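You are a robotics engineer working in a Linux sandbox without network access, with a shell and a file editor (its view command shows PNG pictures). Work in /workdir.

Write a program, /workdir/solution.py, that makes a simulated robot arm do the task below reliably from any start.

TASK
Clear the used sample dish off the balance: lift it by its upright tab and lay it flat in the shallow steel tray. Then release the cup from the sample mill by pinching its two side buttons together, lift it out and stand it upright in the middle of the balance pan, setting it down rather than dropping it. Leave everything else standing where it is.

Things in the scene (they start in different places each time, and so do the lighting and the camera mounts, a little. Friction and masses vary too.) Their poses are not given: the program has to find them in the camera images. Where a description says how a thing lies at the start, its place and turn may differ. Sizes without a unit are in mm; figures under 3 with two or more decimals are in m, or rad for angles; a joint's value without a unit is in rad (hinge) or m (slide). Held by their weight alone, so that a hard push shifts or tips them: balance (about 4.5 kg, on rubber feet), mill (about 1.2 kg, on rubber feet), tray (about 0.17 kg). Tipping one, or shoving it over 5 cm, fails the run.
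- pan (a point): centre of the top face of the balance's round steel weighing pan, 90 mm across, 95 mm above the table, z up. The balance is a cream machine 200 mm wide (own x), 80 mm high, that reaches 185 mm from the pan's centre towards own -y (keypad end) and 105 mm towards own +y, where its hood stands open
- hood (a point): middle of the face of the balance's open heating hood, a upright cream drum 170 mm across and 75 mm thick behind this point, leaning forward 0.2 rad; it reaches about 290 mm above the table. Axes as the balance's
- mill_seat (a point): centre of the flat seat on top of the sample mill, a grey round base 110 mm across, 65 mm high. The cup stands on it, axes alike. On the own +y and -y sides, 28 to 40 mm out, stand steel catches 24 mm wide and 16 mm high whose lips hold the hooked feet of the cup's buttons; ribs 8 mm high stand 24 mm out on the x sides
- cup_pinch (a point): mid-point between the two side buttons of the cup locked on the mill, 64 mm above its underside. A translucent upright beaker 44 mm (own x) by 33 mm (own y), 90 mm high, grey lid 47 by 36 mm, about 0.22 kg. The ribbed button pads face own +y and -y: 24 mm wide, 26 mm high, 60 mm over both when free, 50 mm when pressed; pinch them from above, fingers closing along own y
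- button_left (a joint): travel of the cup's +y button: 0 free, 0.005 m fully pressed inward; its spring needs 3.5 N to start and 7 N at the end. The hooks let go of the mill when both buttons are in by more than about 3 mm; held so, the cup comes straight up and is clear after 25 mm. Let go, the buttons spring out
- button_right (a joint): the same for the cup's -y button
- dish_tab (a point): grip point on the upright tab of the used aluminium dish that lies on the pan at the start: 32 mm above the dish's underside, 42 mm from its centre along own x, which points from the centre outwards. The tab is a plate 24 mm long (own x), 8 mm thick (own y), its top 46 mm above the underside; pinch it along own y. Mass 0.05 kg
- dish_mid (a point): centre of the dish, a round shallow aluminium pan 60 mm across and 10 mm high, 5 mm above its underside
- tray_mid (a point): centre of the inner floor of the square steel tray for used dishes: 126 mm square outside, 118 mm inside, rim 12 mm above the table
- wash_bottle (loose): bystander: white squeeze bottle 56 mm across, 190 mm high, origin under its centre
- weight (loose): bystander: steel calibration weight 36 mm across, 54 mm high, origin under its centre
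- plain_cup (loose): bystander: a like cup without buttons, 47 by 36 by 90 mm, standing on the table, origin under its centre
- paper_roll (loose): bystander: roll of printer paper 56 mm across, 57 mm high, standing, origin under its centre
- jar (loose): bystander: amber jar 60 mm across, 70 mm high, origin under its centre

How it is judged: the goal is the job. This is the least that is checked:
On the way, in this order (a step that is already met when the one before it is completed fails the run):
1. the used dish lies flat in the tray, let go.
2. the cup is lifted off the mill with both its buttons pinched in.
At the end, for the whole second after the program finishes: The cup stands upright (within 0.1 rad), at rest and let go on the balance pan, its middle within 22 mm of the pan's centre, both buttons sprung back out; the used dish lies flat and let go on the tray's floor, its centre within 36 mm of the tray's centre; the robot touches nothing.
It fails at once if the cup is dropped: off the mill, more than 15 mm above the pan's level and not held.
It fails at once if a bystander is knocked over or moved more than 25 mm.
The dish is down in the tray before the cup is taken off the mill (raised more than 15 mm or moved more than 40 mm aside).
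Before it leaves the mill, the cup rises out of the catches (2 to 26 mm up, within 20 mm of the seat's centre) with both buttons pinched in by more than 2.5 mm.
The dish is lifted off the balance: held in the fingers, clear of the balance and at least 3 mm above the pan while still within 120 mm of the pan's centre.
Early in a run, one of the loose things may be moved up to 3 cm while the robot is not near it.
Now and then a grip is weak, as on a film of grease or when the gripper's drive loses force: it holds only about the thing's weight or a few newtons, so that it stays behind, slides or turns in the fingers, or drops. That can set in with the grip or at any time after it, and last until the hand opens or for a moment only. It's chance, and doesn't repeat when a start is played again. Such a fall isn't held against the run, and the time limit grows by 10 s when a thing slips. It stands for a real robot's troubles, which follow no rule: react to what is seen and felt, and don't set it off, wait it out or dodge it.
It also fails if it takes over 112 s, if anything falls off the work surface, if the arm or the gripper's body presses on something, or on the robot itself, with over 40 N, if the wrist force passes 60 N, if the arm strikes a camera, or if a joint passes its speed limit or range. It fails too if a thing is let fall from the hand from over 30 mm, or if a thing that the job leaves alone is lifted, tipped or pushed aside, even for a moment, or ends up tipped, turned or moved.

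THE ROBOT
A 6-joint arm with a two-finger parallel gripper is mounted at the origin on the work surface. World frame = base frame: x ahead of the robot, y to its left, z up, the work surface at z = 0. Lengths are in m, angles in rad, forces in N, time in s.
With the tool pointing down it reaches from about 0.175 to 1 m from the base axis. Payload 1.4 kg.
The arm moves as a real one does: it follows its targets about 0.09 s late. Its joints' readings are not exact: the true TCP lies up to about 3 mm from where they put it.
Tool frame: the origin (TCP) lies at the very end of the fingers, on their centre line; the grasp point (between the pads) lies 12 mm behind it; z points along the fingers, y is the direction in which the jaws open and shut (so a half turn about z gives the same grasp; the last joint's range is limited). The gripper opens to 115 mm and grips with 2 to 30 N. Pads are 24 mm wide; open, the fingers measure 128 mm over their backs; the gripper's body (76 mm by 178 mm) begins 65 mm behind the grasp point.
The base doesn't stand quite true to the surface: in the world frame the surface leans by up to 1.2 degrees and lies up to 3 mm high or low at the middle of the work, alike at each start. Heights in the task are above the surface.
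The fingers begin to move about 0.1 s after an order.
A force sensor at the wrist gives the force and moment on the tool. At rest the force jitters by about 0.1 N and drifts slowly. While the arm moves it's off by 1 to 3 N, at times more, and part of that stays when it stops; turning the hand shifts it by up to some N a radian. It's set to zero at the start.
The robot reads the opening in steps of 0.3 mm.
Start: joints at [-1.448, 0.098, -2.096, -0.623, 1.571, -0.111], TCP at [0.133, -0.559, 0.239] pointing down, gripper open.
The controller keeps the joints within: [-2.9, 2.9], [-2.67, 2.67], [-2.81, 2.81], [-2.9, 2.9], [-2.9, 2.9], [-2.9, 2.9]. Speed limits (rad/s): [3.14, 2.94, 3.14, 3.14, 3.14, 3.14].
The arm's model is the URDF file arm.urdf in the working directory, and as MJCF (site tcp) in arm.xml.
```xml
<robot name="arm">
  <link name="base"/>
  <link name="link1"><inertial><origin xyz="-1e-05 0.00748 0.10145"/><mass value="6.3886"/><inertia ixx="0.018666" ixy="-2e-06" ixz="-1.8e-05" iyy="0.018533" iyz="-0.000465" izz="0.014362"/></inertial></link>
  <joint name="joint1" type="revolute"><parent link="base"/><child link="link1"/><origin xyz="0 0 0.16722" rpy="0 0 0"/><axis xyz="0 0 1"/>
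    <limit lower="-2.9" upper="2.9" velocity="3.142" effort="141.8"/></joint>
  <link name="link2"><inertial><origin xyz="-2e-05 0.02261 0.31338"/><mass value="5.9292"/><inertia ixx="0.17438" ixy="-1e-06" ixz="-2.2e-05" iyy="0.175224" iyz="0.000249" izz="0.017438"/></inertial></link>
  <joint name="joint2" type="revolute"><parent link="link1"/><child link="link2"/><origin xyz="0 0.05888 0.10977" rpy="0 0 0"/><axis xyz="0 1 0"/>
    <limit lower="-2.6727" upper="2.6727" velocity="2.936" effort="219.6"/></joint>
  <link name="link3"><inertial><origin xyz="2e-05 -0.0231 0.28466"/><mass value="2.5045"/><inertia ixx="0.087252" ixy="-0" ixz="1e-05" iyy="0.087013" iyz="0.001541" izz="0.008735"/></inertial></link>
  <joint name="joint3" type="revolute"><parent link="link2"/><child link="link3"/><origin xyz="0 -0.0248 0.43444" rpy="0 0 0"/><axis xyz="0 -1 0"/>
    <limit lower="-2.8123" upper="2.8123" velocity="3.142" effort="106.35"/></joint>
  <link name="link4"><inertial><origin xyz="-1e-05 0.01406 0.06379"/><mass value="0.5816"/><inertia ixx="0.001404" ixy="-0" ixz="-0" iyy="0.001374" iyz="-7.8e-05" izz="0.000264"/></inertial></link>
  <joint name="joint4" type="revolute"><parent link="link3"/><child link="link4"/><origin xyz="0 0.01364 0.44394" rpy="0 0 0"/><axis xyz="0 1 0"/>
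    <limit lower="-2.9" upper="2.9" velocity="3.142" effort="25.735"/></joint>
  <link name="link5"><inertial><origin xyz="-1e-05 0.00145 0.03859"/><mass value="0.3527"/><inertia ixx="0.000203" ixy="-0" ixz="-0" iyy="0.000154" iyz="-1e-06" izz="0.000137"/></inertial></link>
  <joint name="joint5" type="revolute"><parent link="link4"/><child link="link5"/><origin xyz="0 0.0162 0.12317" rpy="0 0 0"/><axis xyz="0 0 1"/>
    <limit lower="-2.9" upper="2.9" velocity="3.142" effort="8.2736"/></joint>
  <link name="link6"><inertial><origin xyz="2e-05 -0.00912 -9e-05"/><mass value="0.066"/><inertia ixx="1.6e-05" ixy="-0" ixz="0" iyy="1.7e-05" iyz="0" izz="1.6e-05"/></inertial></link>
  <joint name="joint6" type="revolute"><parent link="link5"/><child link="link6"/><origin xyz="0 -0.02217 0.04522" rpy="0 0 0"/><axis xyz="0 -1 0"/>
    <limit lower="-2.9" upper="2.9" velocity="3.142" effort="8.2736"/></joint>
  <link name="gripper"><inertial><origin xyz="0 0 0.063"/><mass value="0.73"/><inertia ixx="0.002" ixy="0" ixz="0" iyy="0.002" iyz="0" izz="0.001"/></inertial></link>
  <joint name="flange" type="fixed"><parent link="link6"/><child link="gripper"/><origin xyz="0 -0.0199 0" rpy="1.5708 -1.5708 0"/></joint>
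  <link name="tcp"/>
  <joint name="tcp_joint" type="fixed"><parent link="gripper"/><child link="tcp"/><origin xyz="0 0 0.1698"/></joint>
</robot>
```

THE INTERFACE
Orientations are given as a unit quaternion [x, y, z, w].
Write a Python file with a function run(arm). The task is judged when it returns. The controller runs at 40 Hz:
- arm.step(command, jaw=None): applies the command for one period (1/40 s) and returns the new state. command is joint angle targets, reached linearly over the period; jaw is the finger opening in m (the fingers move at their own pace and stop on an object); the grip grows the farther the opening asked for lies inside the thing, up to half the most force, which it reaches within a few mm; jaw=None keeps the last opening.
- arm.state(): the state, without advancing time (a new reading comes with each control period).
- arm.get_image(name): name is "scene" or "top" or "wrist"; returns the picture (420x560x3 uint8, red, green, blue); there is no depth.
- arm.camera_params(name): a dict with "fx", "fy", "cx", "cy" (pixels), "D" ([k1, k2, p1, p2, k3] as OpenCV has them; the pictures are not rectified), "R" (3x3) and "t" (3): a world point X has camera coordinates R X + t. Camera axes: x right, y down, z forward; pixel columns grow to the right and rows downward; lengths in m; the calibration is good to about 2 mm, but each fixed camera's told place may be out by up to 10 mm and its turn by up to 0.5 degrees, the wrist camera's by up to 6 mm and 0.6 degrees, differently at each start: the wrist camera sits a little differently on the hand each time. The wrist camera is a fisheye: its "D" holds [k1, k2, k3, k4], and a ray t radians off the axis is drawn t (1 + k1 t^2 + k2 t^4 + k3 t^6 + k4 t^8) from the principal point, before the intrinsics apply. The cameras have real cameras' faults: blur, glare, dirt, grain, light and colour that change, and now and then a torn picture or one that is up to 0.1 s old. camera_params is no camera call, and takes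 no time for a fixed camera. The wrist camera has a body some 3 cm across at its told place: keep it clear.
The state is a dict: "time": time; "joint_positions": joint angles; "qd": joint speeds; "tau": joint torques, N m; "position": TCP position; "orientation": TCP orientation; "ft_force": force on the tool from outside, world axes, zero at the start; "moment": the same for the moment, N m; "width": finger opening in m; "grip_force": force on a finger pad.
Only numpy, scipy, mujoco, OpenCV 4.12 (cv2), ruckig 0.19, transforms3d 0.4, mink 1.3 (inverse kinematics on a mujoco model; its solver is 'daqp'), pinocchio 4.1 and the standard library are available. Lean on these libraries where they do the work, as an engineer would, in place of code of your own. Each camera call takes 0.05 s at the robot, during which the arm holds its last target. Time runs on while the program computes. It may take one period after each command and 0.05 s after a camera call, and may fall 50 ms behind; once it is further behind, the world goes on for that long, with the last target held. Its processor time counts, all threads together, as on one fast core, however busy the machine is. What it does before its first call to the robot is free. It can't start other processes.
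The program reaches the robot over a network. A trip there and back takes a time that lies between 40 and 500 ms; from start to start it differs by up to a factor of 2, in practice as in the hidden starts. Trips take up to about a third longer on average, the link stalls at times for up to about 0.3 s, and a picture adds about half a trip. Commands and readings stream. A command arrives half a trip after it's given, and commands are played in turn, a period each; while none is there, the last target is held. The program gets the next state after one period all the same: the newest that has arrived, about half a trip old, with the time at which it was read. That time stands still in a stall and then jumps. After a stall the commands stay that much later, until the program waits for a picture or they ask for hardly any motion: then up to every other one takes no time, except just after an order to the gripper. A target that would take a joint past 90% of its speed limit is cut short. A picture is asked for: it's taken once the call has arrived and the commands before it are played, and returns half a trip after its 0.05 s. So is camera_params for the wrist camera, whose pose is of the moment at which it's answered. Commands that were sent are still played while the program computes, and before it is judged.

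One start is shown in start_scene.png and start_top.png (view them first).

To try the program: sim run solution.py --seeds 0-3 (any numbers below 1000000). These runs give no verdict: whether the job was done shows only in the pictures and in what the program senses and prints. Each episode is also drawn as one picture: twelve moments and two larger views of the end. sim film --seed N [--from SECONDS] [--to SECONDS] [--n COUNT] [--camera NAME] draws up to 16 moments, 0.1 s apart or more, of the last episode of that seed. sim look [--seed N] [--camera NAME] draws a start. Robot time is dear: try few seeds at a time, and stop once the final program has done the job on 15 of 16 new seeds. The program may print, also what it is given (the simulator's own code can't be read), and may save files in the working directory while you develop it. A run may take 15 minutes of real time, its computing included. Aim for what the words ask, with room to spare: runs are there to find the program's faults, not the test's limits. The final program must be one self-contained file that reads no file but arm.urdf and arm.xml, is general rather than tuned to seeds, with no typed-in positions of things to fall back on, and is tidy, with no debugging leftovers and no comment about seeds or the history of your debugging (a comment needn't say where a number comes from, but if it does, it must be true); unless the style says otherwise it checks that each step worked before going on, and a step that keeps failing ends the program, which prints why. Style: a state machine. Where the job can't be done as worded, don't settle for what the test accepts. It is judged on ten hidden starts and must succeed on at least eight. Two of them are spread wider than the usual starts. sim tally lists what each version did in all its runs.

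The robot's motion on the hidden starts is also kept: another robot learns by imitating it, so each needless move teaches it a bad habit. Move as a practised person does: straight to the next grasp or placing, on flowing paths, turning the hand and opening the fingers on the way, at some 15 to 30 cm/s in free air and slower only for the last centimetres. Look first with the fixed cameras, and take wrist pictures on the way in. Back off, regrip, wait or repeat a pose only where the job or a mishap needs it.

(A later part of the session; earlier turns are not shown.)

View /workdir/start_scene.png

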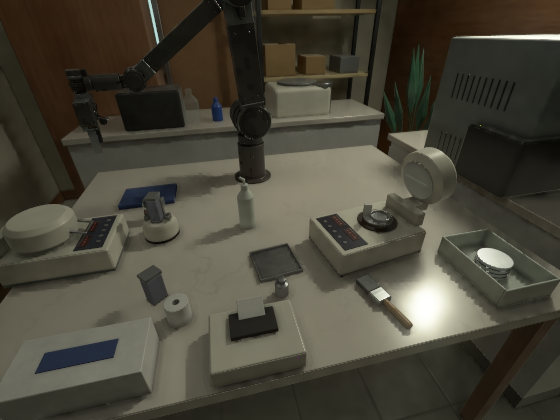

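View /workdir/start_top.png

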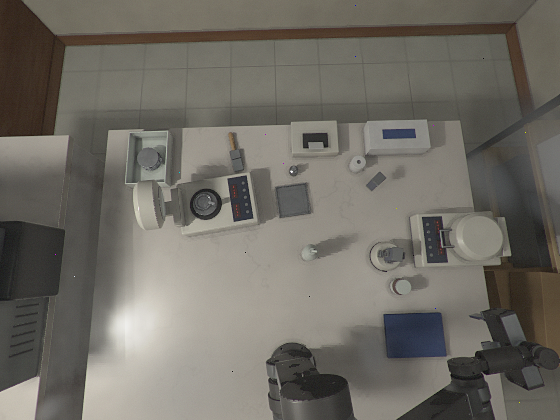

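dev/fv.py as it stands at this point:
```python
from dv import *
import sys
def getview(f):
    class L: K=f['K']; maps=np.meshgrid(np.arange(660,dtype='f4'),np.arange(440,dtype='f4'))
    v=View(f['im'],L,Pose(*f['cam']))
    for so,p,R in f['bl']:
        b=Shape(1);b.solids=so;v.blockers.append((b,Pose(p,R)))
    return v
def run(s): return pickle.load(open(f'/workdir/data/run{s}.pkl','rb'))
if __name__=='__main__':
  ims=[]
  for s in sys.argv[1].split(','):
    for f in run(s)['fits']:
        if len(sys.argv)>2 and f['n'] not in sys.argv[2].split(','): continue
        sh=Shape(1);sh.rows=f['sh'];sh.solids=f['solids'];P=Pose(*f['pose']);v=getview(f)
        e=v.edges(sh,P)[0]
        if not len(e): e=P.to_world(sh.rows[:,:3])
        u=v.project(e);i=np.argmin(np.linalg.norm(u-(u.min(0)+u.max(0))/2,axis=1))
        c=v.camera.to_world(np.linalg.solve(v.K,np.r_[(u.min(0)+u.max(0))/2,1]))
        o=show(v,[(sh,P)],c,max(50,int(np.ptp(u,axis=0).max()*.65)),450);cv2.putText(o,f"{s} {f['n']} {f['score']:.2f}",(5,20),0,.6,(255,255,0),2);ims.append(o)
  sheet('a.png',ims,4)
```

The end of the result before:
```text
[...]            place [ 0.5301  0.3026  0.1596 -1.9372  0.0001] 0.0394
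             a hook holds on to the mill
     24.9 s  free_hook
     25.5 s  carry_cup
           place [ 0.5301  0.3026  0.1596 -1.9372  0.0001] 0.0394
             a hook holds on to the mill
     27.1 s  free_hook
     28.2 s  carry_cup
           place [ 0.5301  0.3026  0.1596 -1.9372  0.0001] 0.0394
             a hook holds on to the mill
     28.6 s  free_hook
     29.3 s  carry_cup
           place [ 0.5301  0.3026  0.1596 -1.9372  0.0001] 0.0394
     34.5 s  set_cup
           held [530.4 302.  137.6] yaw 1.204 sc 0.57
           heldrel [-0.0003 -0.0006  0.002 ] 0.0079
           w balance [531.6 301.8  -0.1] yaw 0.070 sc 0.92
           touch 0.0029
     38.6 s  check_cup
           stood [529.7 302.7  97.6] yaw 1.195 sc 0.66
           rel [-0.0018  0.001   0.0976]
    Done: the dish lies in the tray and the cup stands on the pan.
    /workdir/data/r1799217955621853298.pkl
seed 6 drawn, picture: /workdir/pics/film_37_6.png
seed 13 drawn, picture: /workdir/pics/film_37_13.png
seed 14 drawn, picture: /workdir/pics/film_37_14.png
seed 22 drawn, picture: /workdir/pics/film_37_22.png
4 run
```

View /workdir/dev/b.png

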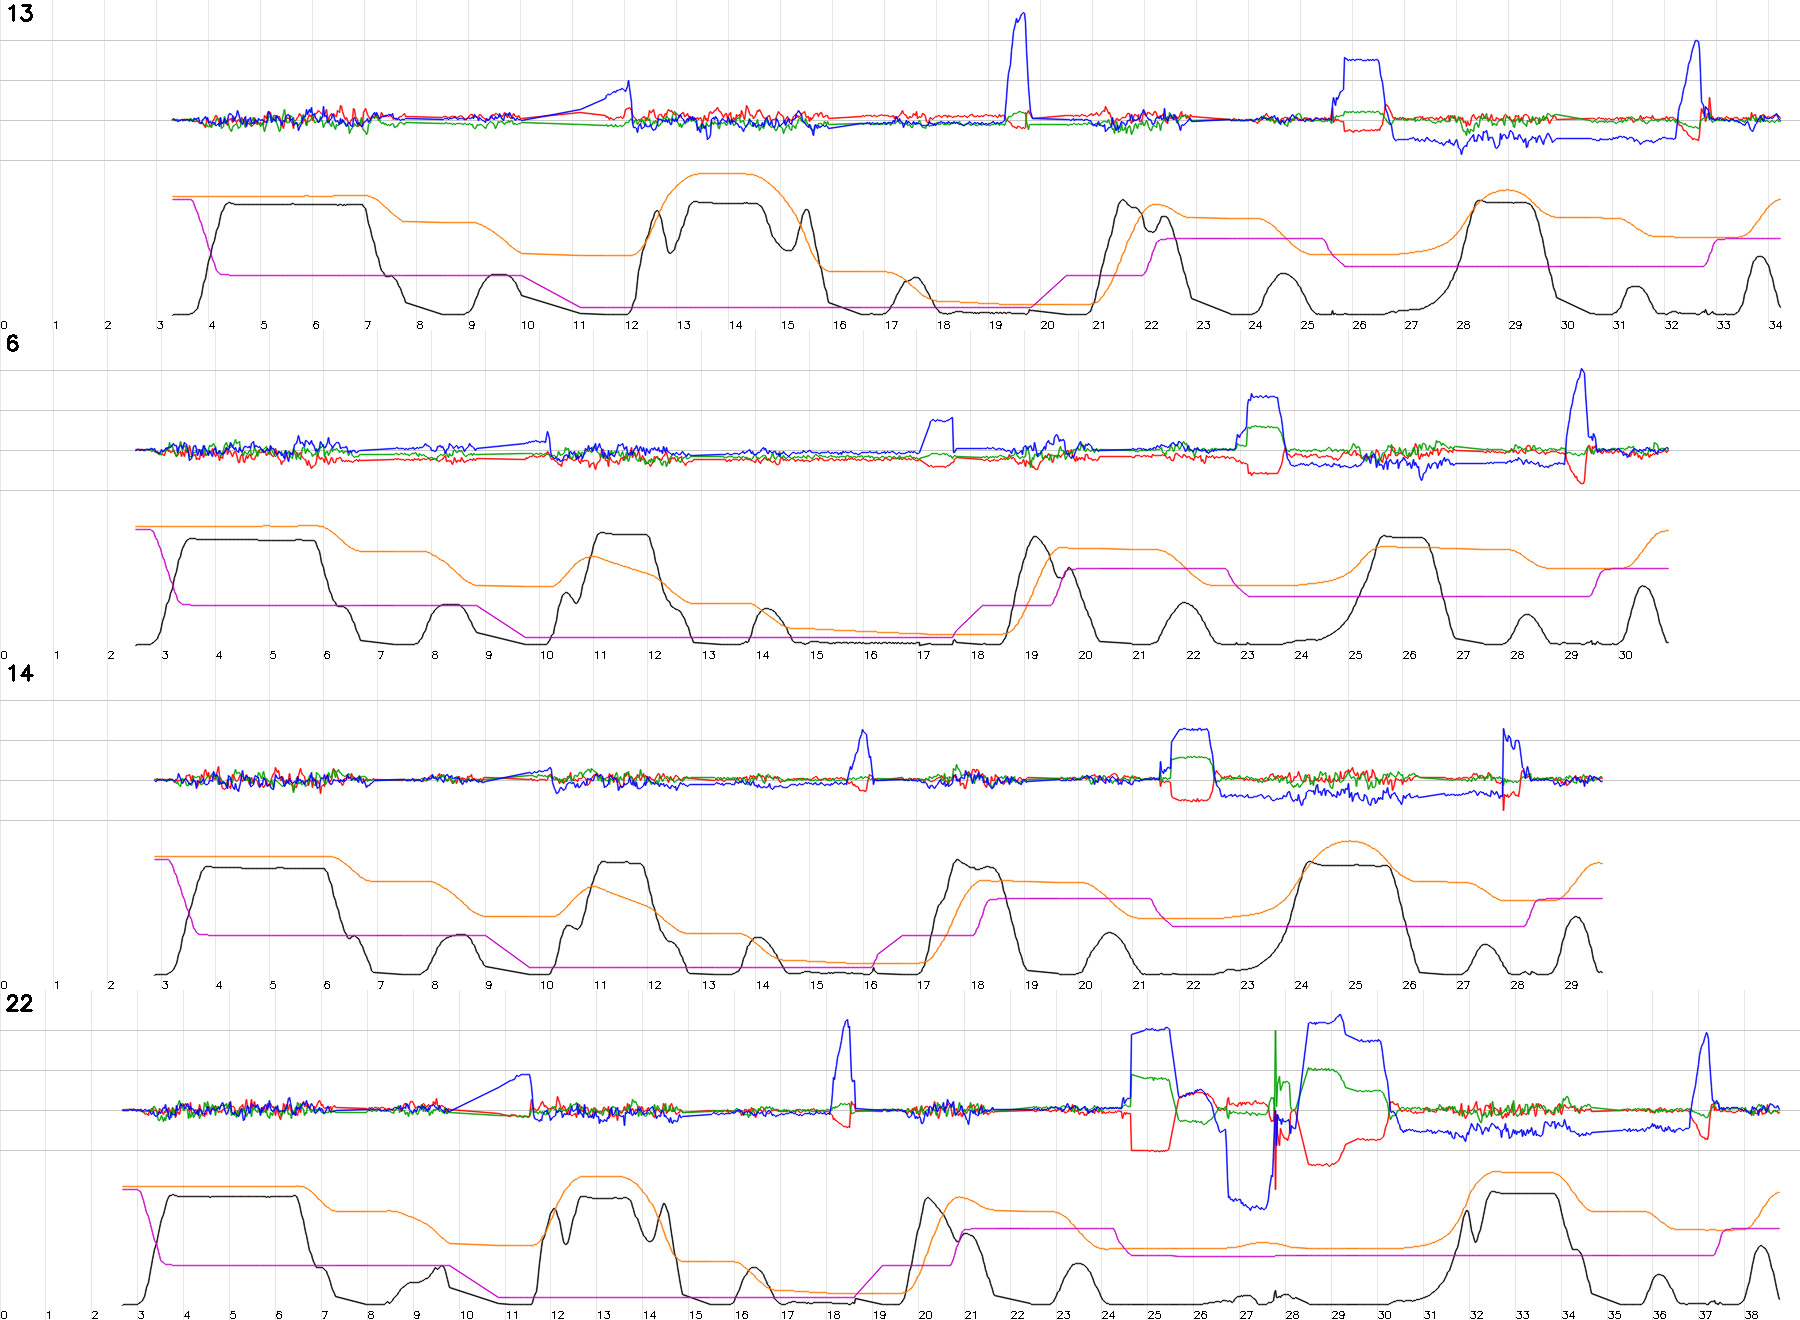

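```bash
cd /workdir/dev; cat > tl.py <<'E'
from fv import *
import os,sys;os.chdir('/workdir')
m=mujoco.MjModel.from_xml_path('arm.xml');dd=mujoco.MjData(m)
s,t0,t1,k=sys.argv[1],float(sys.argv[2]),float(sys.argv[3]),int(sys.argv[4])
L=[l for l in run(s)['log'] if t0<l[2]['time']<t1];dd.qpos[:]=L[0][0];mujoco.mj_kinematics(m,dd);T0=Pose(dd.site_xpos[0].copy(),dd.site_xmat[0].reshape(3,3).copy())
for q,j,r in L[::k]:
    T=tool(r);dd.qpos[:]=q;mujoco.mj_kinematics(m,dd)
    print('%.2f'%r['time'],(T0.to_own(dd.site_xpos[0])*1e3).round(1),(T0.to_own(T.p)*1e3).round(1),(Rotation.from_matrix(T0.R.T@T.R).as_rotvec()*1e3).round(0),(r['ft_force']@T.R).round(1),(r['moment']@T.R).round(2),round(r['width']*1e3,1),round(r['grip_force'],1))
E
python tl.py 22 24.1 24.7 1;python tl.py 22 24.1 31.2 4; for a in "6 22.6 24.3" "14 21.3 23"; do python tl.py $a 2;echo; done; python fv.py 22,6,14,13 "w mill,held"
```

View /workdir/dev/a.png

```text
24.12 [0. 0. 0.] [ 0.  -0.  -0.2] [-0. -0.  0.] [ 0.   0.4 -0.2] [-0.01  0.01  0.01] 76.1 0.0
24.14 [-0. -0. -0.] [-0.  -0.1 -0.2] [ 0. -0.  0.] [ 0.   0.4 -0.2] [-0.01  0.01  0.  ] 76.1 0.0
24.17 [-0. -0. -0.] [-0.  -0.1 -0.2] [ 0. -0.  0.] [-0.1  0.3 -0.2] [-0.    0.    0.01] 76.1 0.0
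24.19 [-0. -0.  0.] [-0.  -0.2 -0.3] [ 1. -0.  0.] [ 0.1  0.4 -0.3] [-0.02  0.01  0.01] 76.1 0.0
24.22 [-0.  0.  0.] [-0.  -0.2 -0.3] [ 1. -0. -0.] [ 0.1  0.5 -0.2] [-0.01  0.01  0.  ] 76.1 0.0
24.24 [ 0. -0. -0.] [-0.  -0.2 -0.3] [ 1. -0. -0.] [ 0.1  0.4 -0.3] [-0.01  0.01 -0.  ] 76.1 0.0
24.27 [-0.  0. -0.] [-0.  -0.2 -0.3] [ 1. -0. -0.] [ 0.1  0.4 -0.2] [-0.02  0.01  0.01] 74.7 0.0
24.29 [-0. -0.  0.] [-0.  -0.2 -0.3] [ 1. -0. -0.] [-0.1  0.3 -0.3] [-0.01  0.02  0.01] 72.6 0.0
24.32 [-0. -0.  0.] [-0.  -0.2 -0.3] [ 1. -0. -0.] [-0.   0.5 -0.2] [-0.01  0.01  0.  ] 69.7 0.0
24.34 [-0.  0.  0.] [-0.  -0.2 -0.3] [ 1. -0. -0.] [-0.1  0.3 -0.3] [-0.01  0.01  0.01] 66.5 0.0
24.37 [-0. -0. -0.] [-0.  -0.2 -0.3] [ 1. -0. -0.] [-0.1  0.2 -0.2] [-0.01  0.01  0.01] 64.4 0.0
24.39 [ 0.  0. -0.] [-0.  -0.2 -0.3] [ 1. -0. -0.] [-0.1  0.3 -0.2] [-0.02  0.02  0.01] 62.5 0.0
24.42 [-0.  0. -0.] [-0.  -0.2 -0.3] [ 1. -0. -0.] [ 0.   0.3 -0.2] [-0.01  0.01  0.01] 60.9 0.0
24.44 [-0. -0. -0.] [-0.  -0.2 -0.3] [ 1. -0. -0.] [ 0.4  1.1 -1.2] [-0.04  0.06 -0.02] 59.3 3.7
24.47 [-0.  0.  0.] [-0.  -0.2 -0.3] [ 1. -0. -0.] [-0.   0.8 -1.5] [-0.03  0.01 -0.01] 58.0 4.2
24.49 [-0. -0.  0.] [-0.  -0.2 -0.3] [ 1. -0. -0.] [-0.2  0.6 -0.8] [-0.04  0.01 -0.02] 56.7 4.6
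24.52 [-0. -0.  0.] [-0.  -0.2 -0.3] [ 1. -0. -0.] [-0.1  0.9 -1.1] [-0.04  0.02 -0.02] 55.6 5.0
24.54 [ 0.  0. -0.] [-0.  -0.2 -0.3] [ 1. -0. -0.] [-0.1  0.6 -1.4] [-0.03  0.03 -0.01] 54.3 5.5
24.57 [-0. -0. -0.] [-0.  -0.2 -0.3] [ 1. -0. -0.] [-0.   0.7 -1.4] [-0.04  0.02 -0.01] 52.9 5.9
24.59 [-0.  0. -0.] [-0.  -0.2 -0.3] [ 1. -0. -0.] [-0.1  0.6 -1.4] [-0.04  0.01 -0.02] 51.6 6.3
24.62 [-0. -0. -0.] [-0.  -0.3 -0.3] [ 1. -0. -0.] [-0.   0.7 -1.6] [-0.04  0.02 -0.  ] 50.5 6.8
24.64 [-0.  0. -0.] [-0.1 -0.2 -0.3] [ 1. -0. -0.] [ 0.3  6.8 -9.5] [-1.35  0.02 -0.06] 49.2 13.5
24.12 [0. 0. 0.] [ 0.  -0.  -0.2] [-0. -0.  0.] [ 0.   0.4 -0.2] [-0.01  0.01  0.01] 76.1 0.0
24.22 [-0.  0.  0.] [-0.  -0.2 -0.3] [ 1. -0. -0.] [ 0.1  0.5 -0.2] [-0.01  0.01  0.  ] 76.1 0.0
24.32 [-0. -0.  0.] [-0.  -0.2 -0.3] [ 1. -0. -0.] [-0.   0.5 -0.2] [-0.01  0.01  0.  ] 69.7 0.0
24.42 [-0.  0. -0.] [-0.  -0.2 -0.3] [ 1. -0. -0.] [ 0.   0.3 -0.2] [-0.01  0.01  0.01] 60.9 0.0
24.52 [-0. -0.  0.] [-0.  -0.2 -0.3] [ 1. -0. -0.] [-0.1  0.9 -1.1] [-0.04  0.02 -0.02] 55.6 5.0
24.62 [-0. -0. -0.] [-0.  -0.3 -0.3] [ 1. -0. -0.] [-0.   0.7 -1.6] [-0.04  0.02 -0.  ] 50.5 6.8
24.97 [ 0.  0. -0.] [-0.1 -0.2 -0.4] [ 1. -0. -0.] [  0.7   6.4 -10.2] [-1.32  0.15 -0.05] 49.2 15.0
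25.07 [ 0.   0.1 -0. ] [-0.1 -0.2 -0.4] [ 1. -0. -0.] [  0.7   6.5 -10.1] [-1.33  0.14 -0.05] 49.2 15.0
25.17 [0.  0.5 0. ] [-0.1 -0.2 -0.4] [ 1. -0. -0.] [  0.7   6.4 -10. ] [-1.32  0.14 -0.06] 49.2 15.0
25.27 [0.  0.9 0. ] [-0.1 -0.2 -0.4] [ 1. -0. -0.] [  0.8   6.4 -10. ] [-1.32  0.15 -0.05] 49.2 15.0
25.37 [0.  1.2 0. ] [-0.1 -0.2 -0.4] [ 1. -0. -0.] [  0.7   6.4 -10.1] [-1.32  0.15 -0.05] 49.2 15.0
25.47 [0.  1.2 0. ] [-0.1 -0.2 -0.4] [ 1. -0. -0.] [  0.6   5.7 -10.1] [-1.13  0.15 -0.06] 49.2 15.0
25.71 [ 0.   1.2 -0. ] [-0.   0.2 -0.5] [ 2. -0. -0.] [-0.1 -2.2 -1.6] [ 0.6 -0.  -0. ] 48.9 15.0
25.81 [ 0.   1.2 -0.1] [-0.   0.3 -0.5] [ 2. -0. -0.] [-0.3 -2.2 -1.7] [ 0.62 -0.01  0.02] 48.9 15.0
25.91 [ 0.   1.2 -0.3] [ 0.   0.4 -0.5] [ 2. -0. -0.] [-0.2 -2.3 -2.1] [ 0.63 -0.03  0.  ] 48.9 15.0
26.01 [ 0.   1.2 -0.8] [ 0.   0.5 -0.5] [ 2. -0. -0.] [-0.4 -2.5 -2.1] [ 0.68 -0.03  0.01] 48.9 15.0
26.11 [ 0.   1.2 -1.4] [ 0.   0.6 -0.4] [ 2. -0. -0.] [-0.4 -2.6 -2.4] [ 0.72 -0.04  0.01] 48.9 15.0
26.21 [ 0.   1.2 -2.2] [ 0.   0.8 -0.5] [ 1.  0. -0.] [-0.2 -2.7 -2.4] [0.75 0.01 0.01] 48.9 15.0
26.31 [ 0.   1.2 -3.1] [ 0.   1.2 -0.5] [-0.  0. -0.] [-0.4 -2.4 -1.5] [0.66 0.01 0.01] 48.9 15.0
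26.41 [ 0.   1.2 -4.1] [ 0.1  1.8 -0.5] [-2.  0. -0.] [-0.3 -1.7 -0.3] [ 0.45 -0.01  0.  ] 48.9 15.0
26.51 [ 0.   1.2 -5.1] [ 0.1  2.6 -0.6] [-4.  1. -0.] [-0.1 -0.2  1.8] [ 0.12 -0.01 -0.  ] 48.9 15.0
26.61 [ 0.   1.2 -6.2] [ 0.1  3.1 -1.1] [-5.  1. -0.] [-0.1  0.1  2.6] [-0.01  0.01  0.01] 48.9 15.0
26.71 [ 0.   1.2 -7.6] [ 0.1  3.  -2.2] [-4.  1. -0.] [-0.3 -0.1  4.6] [ 0.13 -0.01  0.  ] 48.9 15.0
26.81 [ 0.   1.2 -9.5] [ 0.2  3.8 -2.5] [-7.  1. -0.] [-0.2 -0.9 11.2] [ 0.44 -0.    0.  ] 48.9 15.0
26.91 [  0.    1.2 -11.3] [ 0.2  3.5 -3.6] [-6.  1. -0.] [-0.2 -0.7 11.1] [ 0.47 -0.02  0.01] 48.9 15.0
27.01 [  0.    1.2 -12.2] [ 0.1  2.6 -5.5] [-4.  0. -0.] [-0.4 -0.9 11.2] [ 0.49 -0.01  0.01] 48.9 15.0
27.11 [  0.    1.2 -12.3] [ 0.   2.  -7.7] [-2.  0. -0.] [-0.3 -1.1 12. ] [ 0.5  -0.01  0.01] 48.9 15.0
27.21 [  0.    1.2 -12.2] [  0.    1.7 -10. ] [-1.  0. -0.] [-0.4 -1.  12.3] [ 0.52 -0.01  0.01] 48.9 15.0
27.31 [  0.    1.1 -11.7] [ -0.    1.4 -11.9] [-0.  0. -0.] [-0.3 -1.  12.2] [ 0.5  -0.    0.01] 48.9 15.0
27.41 [  0.    1.  -10.6] [ -0.1   1.2 -12.6] [ 0. -0. -0.] [-0.3 -1.  12.1] [ 0.51 -0.01  0.02] 48.9 15.0
27.51 [ 0.   0.9 -8.8] [ -0.1   1.3 -12.5] [ 0. -0. -0.] [-0.2 -1.  12.5] [ 0.51 -0.01  0.01] 48.9 15.0
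27.61 [ 0.   0.6 -6.6] [ -0.1   1.3 -12.4] [ 0.  0. -0.] [-0.2 -0.5 11.7] [ 0.4  -0.01  0.01] 48.9 15.0
27.71 [ 0.   0.4 -4.4] [ -0.1   1.2 -11.8] [ 0. -0. -0.] [-0.2  1.9  8.3] [-0.25  0.    0.  ] 48.9 15.0
27.81 [ 0.   0.2 -2.4] [ -0.3   0.7 -10.6] [ 1. -1. -0.] [0.1 0.7 4.4] [-0.09  0.02  0.  ] 49.2 14.9
27.91 [ 0.   0.1 -1. ] [-0.4 -0.  -8.9] [ 3. -1. -0.] [-0.1  3.9  1.8] [-0.85  0.01  0.  ] 49.2 15.0
28.01 [ 0.   0.  -0.2] [-0.4 -0.1 -6.3] [ 1. -1. -0.] [-0.   5.   1.5] [-1.1   0.01  0.01] 49.2 15.0
28.11 [ 0.  0. -0.] [-0.3 -0.4 -4. ] [ 2. -0. -0.] [-0.   0.6  2.9] [-0.07  0.01  0.01] 49.2 14.9
28.21 [0. 0. 0.] [-0.3 -1.  -2.4] [ 3. -0. -0.] [0.1 0.2 2.3] [-0.01  0.    0.  ] 49.2 14.9
28.57 [ 0.  0. -0.] [-0.3 -1.3 -1.5] [ 4. -0. -0.] [  1.2   8.4 -10.9] [-1.82  0.21 -0.01] 49.5 14.9
28.68 [ 0.   0.1 -0. ] [-0.3 -1.3 -1.5] [ 4. -0. -0.] [  1.2   8.3 -11. ] [-1.81  0.21 -0.01] 49.5 14.9
28.77 [0.  0.4 0. ] [-0.3 -1.3 -1.5] [ 4. -0. -0.] [  1.1   8.5 -11. ] [-1.82  0.22 -0.01] 49.5 14.9
28.88 [0.  0.8 0. ] [-0.3 -1.3 -1.5] [ 4. -0. -0.] [  1.    8.4 -11. ] [-1.82  0.21 -0.01] 49.5 14.9
28.98 [0.  1.1 0. ] [-0.3 -1.3 -1.5] [ 4. -0. -0.] [  1.2   8.4 -10.9] [-1.82  0.21 -0.01] 49.5 14.9
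29.07 [0.  1.2 0. ] [-0.3 -1.3 -1.5] [ 5. -0. -0.] [  1.1   8.1 -11.3] [-1.74  0.21 -0.01] 49.5 14.9
29.18 [0.  1.2 0. ] [-0.3 -1.2 -1.5] [ 5. -0. -0.] [  1.1   7.3 -11.9] [-1.55  0.2   0.  ] 49.5 14.9
29.27 [0.  1.2 0. ] [-0.3 -1.1 -1.5] [ 6. -0. -0.] [  0.9   5.5 -10.1] [-1.13  0.16  0.  ] 49.5 14.9
29.63 [0.  1.2 0. ] [-0.3 -1.  -1.5] [ 6. -0. -0.] [ 0.8  4.3 -8.7] [-0.85  0.14  0.  ] 49.5 14.9
29.73 [ 0.   1.2 -0.1] [-0.3 -1.  -1.5] [ 6. -0. -0.] [ 0.8  4.4 -8.6] [-0.86  0.15  0.  ] 49.5 14.9
29.83 [ 0.   1.2 -0.3] [-0.3 -1.  -1.5] [ 6. -0. -0.] [ 0.9  4.3 -8.5] [-0.86  0.14  0.  ] 49.5 14.9
29.93 [ 0.   1.2 -0.8] [-0.3 -1.  -1.5] [ 6. -0. -0.] [ 0.8  4.3 -8.7] [-0.84  0.14  0.01] 49.5 14.9
30.03 [ 0.   1.2 -1.4] [-0.3 -1.  -1.5] [ 6. -0. -0.] [ 0.8  4.3 -8.8] [-0.85  0.15  0.  ] 49.5 14.9
30.13 [ 0.   1.2 -2.2] [-0.3 -1.  -1.6] [ 6. -0. -0.] [ 0.8  3.8 -6.2] [-0.73  0.12  0.01] 49.5 14.9
30.23 [ 0.   1.2 -3.1] [-0.3 -0.8 -1.7] [ 5. -0. -0.] [ 0.5  0.7 -2.4] [-0.06  0.07  0.02] 49.5 14.9
30.33 [ 0.   1.2 -4.1] [-0.2 -0.4 -1.7] [ 4. -0. -0.] [-0.2 -1.3  0.2] [ 0.37 -0.02  0.02] 49.2 14.9
30.43 [ 0.   1.2 -5.1] [-0.1  0.6 -1.8] [ 1.  0. -0.] [-0.5 -0.6  1.1] [ 0.19 -0.03  0.  ] 49.2 14.9
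30.53 [ 0.   1.2 -6.2] [ 0.   1.7 -2. ] [-2.  0. -0.] [-0.1  0.4  2.5] [-0.02  0.01 -0.01] 49.2 14.9
30.63 [ 0.   1.2 -7.6] [ 0.   1.9 -2.9] [-2.  0. -0.] [-0.1  0.1  2.4] [-0.01 -0.   -0.01] 49.2 14.9
30.73 [ 0.   1.2 -9.5] [ 0.1  2.1 -3.9] [-2.  0. -0.] [0.  0.2 2.6] [-0.    0.    0.01] 49.2 14.9
30.83 [  0.    1.2 -12. ] [ 0.   2.1 -5. ] [-2.  0. -0.] [-0.1  0.4  2.6] [-0.02  0.    0.01] 49.2 14.9
30.93 [  0.    1.2 -15.5] [-0.   1.7 -6.4] [-1.  0. -0.] [0.2 0.3 2.8] [-0.01 -0.   -0.  ] 49.2 14.9
31.03 [  0.    1.2 -20.2] [-0.   1.5 -8.1] [-1.  0. -0.] [-0.2 -0.1  2.7] [-0. -0.  0.] 49.2 14.9
31.13 [  0.    1.2 -26.5] [ -0.    1.5 -10.4] [-1.  0. -0.] [-0.   0.3  2.7] [-0.02 -0.    0.01] 49.2 14.9
22.62 [0. 0. 0.] [ 0.1  0.  -0.3] [-0.  0.  0.] [-0.9  0.3 -0.1] [ 0.   -0.02  0.02] 76.1 0.0
22.68 [ 0.  0. -0.] [ 0.2  0.  -0.3] [-0.  1.  0.] [-0.8  0.2 -0.1] [ 0.   -0.02  0.01] 76.1 0.0
22.73 [-0.  0.  0.] [ 0.2  0.  -0.3] [-0.  1.  0.] [-1.   0.3 -0. ] [-0.   -0.02  0.02] 76.1 0.0
22.77 [-0.  0.  0.] [ 0.2  0.  -0.3] [-0.  1.  0.] [-0.9  0.4  0. ] [-0.   -0.02  0.02] 72.6 0.0
22.82 [-0. -0.  0.] [ 0.2  0.  -0.3] [-0.  1.  0.] [-0.9  0.3 -0.1] [-0.   -0.01  0.01] 66.5 0.0
22.88 [0. 0. 0.] [ 0.2  0.  -0.3] [-0.  1.  0.] [-0.9  0.4 -0.1] [-0.   -0.02  0.01] 62.5 0.0
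22.93 [-0. -0.  0.] [ 0.3 -0.1 -0.3] [1. 1. 0.] [-1.4  0.3 -1.1] [-0.03 -0.12  0.01] 59.3 3.7
22.98 [-0. -0.  0.] [ 0.3 -0.  -0.4] [0. 1. 0.] [-1.5  0.1 -1.5] [ 0.01 -0.16  0.  ] 56.7 4.6
23.02 [-0. -0.  0.] [ 0.3 -0.  -0.4] [0. 1. 0.] [-1.7  0.2 -2.1] [ 0.01 -0.18  0.01] 54.3 5.5
23.07 [-0. -0.  0.] [ 0.3  0.  -0.4] [0. 1. 0.] [-1.7  0.3 -2.5] [ 0.  -0.2 -0. ] 51.6 6.3
23.12 [ 0.  0. -0.] [ 0.3 -0.1 -0.4] [1. 1. 0.] [-2.8 -1.9 -5.6] [ 0.38 -0.39 -0.01] 49.2 11.1
23.18 [-0.  0. -0.] [ 0.4 -0.1 -0.5] [1. 2. 0.] [-3.7 -1.3 -6.2] [ 0.38 -0.64 -0.01] 48.9 15.0
23.23 [-0. -0. -0.] [ 0.4 -0.1 -0.5] [1. 2. 0.] [-3.8 -1.6 -6.7] [ 0.37 -0.65 -0.  ] 48.9 15.0
23.27 [-0.  -0.  -0.1] [ 0.4 -0.1 -0.5] [1. 2. 0.] [-3.9 -1.6 -6.8] [ 0.37 -0.65 -0.01] 48.9 15.0
23.32 [-0.  -0.  -0.1] [ 0.4 -0.1 -0.5] [1. 2. 0.] [-3.8 -1.5 -6.6] [ 0.39 -0.64  0.  ] 48.9 15.0
23.38 [-0.  -0.  -0.3] [ 0.4 -0.1 -0.5] [1. 2. 0.] [-3.7 -1.6 -6.8] [ 0.39 -0.66  0.  ] 48.9 15.0
23.43 [-0.  -0.  -0.4] [ 0.4 -0.1 -0.5] [1. 2. 0.] [-3.8 -1.5 -6.6] [ 0.38 -0.65 -0.01] 48.9 15.0
23.48 [-0.  -0.  -0.6] [ 0.4 -0.1 -0.5] [1. 2. 0.] [-3.7 -1.4 -6.8] [ 0.38 -0.65 -0.01] 48.9 15.0
23.52 [-0.  -0.  -0.9] [ 0.4 -0.1 -0.5] [1. 2. 0.] [-3.9 -1.5 -6.6] [ 0.37 -0.64 -0.01] 48.9 15.0
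23.57 [-0.  -0.  -1.2] [ 0.4 -0.1 -0.5] [1. 2. 0.] [-3.8 -1.5 -6.6] [ 0.38 -0.66 -0.01] 48.9 15.0
23.62 [-0.  -0.  -1.6] [ 0.4 -0.1 -0.5] [1. 2. 0.] [-3.8 -1.4 -6.7] [ 0.38 -0.66 -0.01] 48.9 15.0
23.68 [-0. -0. -2.] [ 0.4 -0.1 -0.5] [1. 2. 0.] [-3.8 -1.4 -6.6] [ 0.38 -0.64 -0.  ] 48.9 15.0
23.73 [-0.  -0.  -2.4] [ 0.4 -0.1 -0.5] [1. 2. 0.] [-3.2 -1.3 -4.9] [ 0.35 -0.53 -0.  ] 48.9 15.0
23.77 [-0.  -0.  -2.9] [ 0.3 -0.1 -0.5] [1. 1. 0.] [-1.8 -1.  -3. ] [ 0.26 -0.22  0.  ] 48.9 15.0
23.82 [-0.  -0.  -3.4] [ 0.1 -0.1 -0.6] [1. 0. 0.] [ 0.1 -0.4 -0.1] [ 0.13  0.2  -0.  ] 48.7 15.0
23.88 [-0.  -0.  -3.9] [-0.2 -0.  -0.6] [ 0. -1.  0.] [-0.5  0.2  1. ] [0.  0.1 0. ] 48.7 15.0
23.93 [-0.  -0.  -4.4] [-0.5 -0.  -0.7] [ 0. -2.  0.] [-0.7  0.2  1.8] [-0.01 -0.02  0.  ] 48.7 15.0
23.98 [-0.  -0.  -4.9] [-0.7 -0.1 -1. ] [ 0. -2.  0.] [-0.6  0.2  2. ] [ 0.01 -0.02  0.01] 48.7 15.0
24.02 [-0.  -0.  -5.4] [-0.7 -0.1 -1.5] [ 0. -2.  0.] [-0.4  0.1  1.9] [-0.   -0.01  0.01] 48.7 15.0
24.07 [-0.  -0.  -5.9] [-0.8 -0.1 -2. ] [ 0. -2.  0.] [-0.6  0.2  1.8] [ 0.   -0.01  0.01] 48.7 15.0
24.12 [-0.  -0.  -6.5] [-0.8 -0.1 -2.6] [ 0. -2.  0.] [-0.4  0.4  1.7] [-0.01 -0.01  0.01] 48.7 15.0
24.18 [-0.  -0.  -7.2] [-0.9 -0.1 -3.1] [ 0. -2.  0.] [-0.7  0.4  1.7] [-0.   -0.02  0.02] 48.7 15.0
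24.23 [-0. -0. -8.] [-0.8 -0.1 -3.7] [ 0. -2.  0.] [-0.8  0.5  1.8] [-0.   -0.02  0.01] 48.7 15.0
24.27 [-0. -0. -9.] [-0.7 -0.1 -4.4] [ 0. -1.  0.] [-0.7  0.4  1.9] [-0.   -0.02  0.01] 48.7 15.0

21.32 [0. 0. 0.] [ 0.   0.2 -0.3] [-0.  0.  0.] [ 0.3  0.1 -0.1] [0.01 0.01 0.01] 76.1 0.0
21.37 [0. 0. 0.] [ 0.   0.2 -0.3] [-0.  0.  0.] [ 0.2  0.  -0.2] [0.01 0.01 0.01] 73.4 0.0
21.42 [0. 0. 0.] [ 0.   0.2 -0.3] [-0.  0.  0.] [ 0.2  0.1 -0.1] [ 0.02  0.01 -0.  ] 67.6 0.0
21.47 [0. 0. 0.] [ 0.   0.2 -0.3] [-0.  0.  0.] [ 0.2  0.1 -0. ] [0.01 0.01 0.01] 63.0 0.0
21.52 [0. 0. 0.] [ 0.1  0.1 -0.3] [-0.  1.  0.] [-0.2 -1.3 -2.4] [ 0.27 -0.07  0.01] 59.9 3.1
21.57 [0. 0. 0.] [ 0.1  0.2 -0.4] [-1.  1.  0.] [ 0.  -0.4 -0.8] [ 0.06 -0.04  0.02] 57.2 4.5
21.62 [0. 0. 0.] [ 0.1  0.2 -0.4] [-1.  1.  0.] [-0.  -0.4 -1.1] [ 0.04 -0.06  0.01] 54.5 5.4
21.67 [0. 0. 0.] [ 0.1  0.2 -0.4] [-1.  1.  0.] [-0.1 -0.3 -1.5] [ 0.03 -0.04  0.01] 52.1 6.2
21.72 [0. 0. 0.] [ 0.1  0.2 -0.4] [-1.  1.  0.] [-0.3 -3.3 -4.7] [ 0.79 -0.12  0.  ] 49.5 8.9
21.88 [ 0. -0. -0.] [ 0.2  0.2 -0.5] [-1.  1.  0.] [-0.8 -3.7 -6.4] [ 0.81 -0.19 -0.  ] 48.9 15.0
21.93 [-0.  0. -0.] [ 0.2  0.2 -0.5] [-1.  1.  0.] [-0.7 -3.7 -6.3] [ 0.82 -0.19  0.  ] 48.9 15.0
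21.98 [-0. -0. -0.] [ 0.2  0.2 -0.5] [-1.  1.  0.] [-0.8 -3.6 -6.4] [ 0.81 -0.19  0.01] 48.9 15.0
22.02 [-0.  -0.  -0.1] [ 0.2  0.2 -0.5] [-1.  1.  0.] [-0.7 -3.8 -6.3] [ 0.81 -0.19  0.  ] 48.9 15.0
22.07 [-0.  -0.  -0.2] [ 0.2  0.2 -0.5] [-1.  1.  0.] [-0.8 -3.8 -6.2] [ 0.8 -0.2  0. ] 48.9 15.0
22.12 [-0.  -0.  -0.3] [ 0.2  0.2 -0.5] [-1.  1.  0.] [-0.7 -3.8 -6.2] [ 0.81 -0.19  0.  ] 48.9 15.0
22.18 [-0.  -0.  -0.5] [ 0.2  0.2 -0.5] [-1.  1.  0.] [-0.9 -3.7 -6.3] [ 0.8  -0.2   0.01] 48.9 15.0
22.23 [-0.  -0.  -0.8] [ 0.2  0.2 -0.5] [-1.  1.  0.] [-0.8 -3.8 -6.4] [ 0.81 -0.19  0.  ] 48.9 15.0
22.27 [-0.  -0.  -1.1] [ 0.2  0.2 -0.5] [-1.  1.  0.] [-0.6 -3.8 -6.2] [ 0.81 -0.2  -0.01] 48.9 15.0
22.32 [-0.  -0.  -1.4] [ 0.2  0.2 -0.5] [-1.  1.  0.] [-0.8 -3.7 -6.3] [ 0.81 -0.19  0.  ] 48.9 15.0
22.38 [-0.  -0.  -1.8] [ 0.2  0.2 -0.5] [-1.  1.  0.] [-0.7 -3.7 -6.4] [ 0.81 -0.19  0.  ] 48.9 15.0
22.43 [-0.  -0.  -2.2] [ 0.2  0.2 -0.5] [-1.  1.  0.] [-0.6 -3.5 -5.2] [ 0.74 -0.18 -0.  ] 48.9 15.0
22.48 [-0.  -0.  -2.7] [ 0.1  0.2 -0.5] [-1.  1.  0.] [-0.2 -2.2 -3.2] [ 0.43 -0.08  0.01] 48.9 15.0
22.52 [-0.  -0.  -3.2] [ 0.1  0.1 -0.5] [-0.  0.  0.] [ 0.5  0.3 -0.6] [-0.09  0.07  0.01] 48.9 14.9
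22.57 [-0.  -0.  -3.6] [-0.  -0.  -0.6] [0. 0. 0.] [0.8 0.5 0.8] [-0.15  0.09 -0.01] 48.9 14.9
22.62 [-0.  -0.  -4.1] [-0.1 -0.3 -0.6] [ 1. -0.  0.] [0.4 0.3 1.6] [-0.04  0.04  0.01] 48.9 14.9
22.68 [-0.  -0.  -4.6] [-0.3 -0.6 -0.8] [ 2. -1.  0.] [ 0.3 -0.   2. ] [0.02 0.01 0.01] 48.9 14.9
22.73 [-0.  -0.  -5.1] [-0.3 -0.6 -1.3] [ 2. -1.  0.] [0.3 0.2 2.1] [0.01 0.02 0.  ] 48.9 14.9
22.77 [-0.  -0.  -5.6] [-0.3 -0.6 -1.9] [ 2. -1.  0.] [ 0.4 -0.   2. ] [0.01 0.01 0.  ] 48.9 14.9
22.82 [-0.  -0.  -6.2] [-0.3 -0.6 -2.6] [ 2. -1.  0.] [0.4 0.2 1.8] [ 0.01  0.01 -0.  ] 48.9 14.9
22.88 [-0.  -0.  -6.8] [-0.3 -0.6 -3.2] [ 2. -1.  0.] [0.4 0.1 2. ] [0.01 0.02 0.  ] 48.9 14.9
22.93 [-0.  -0.  -7.6] [-0.3 -0.7 -3.8] [ 1. -1.  0.] [ 0.2 -0.   2.1] [0.01 0.01 0.  ] 48.9 14.9
22.98 [-0.  -0.  -8.5] [-0.3 -0.7 -4.4] [ 1. -1.  0.] [ 0.4 -0.4  2. ] [0.01 0.01 0.01] 48.9 14.9
```

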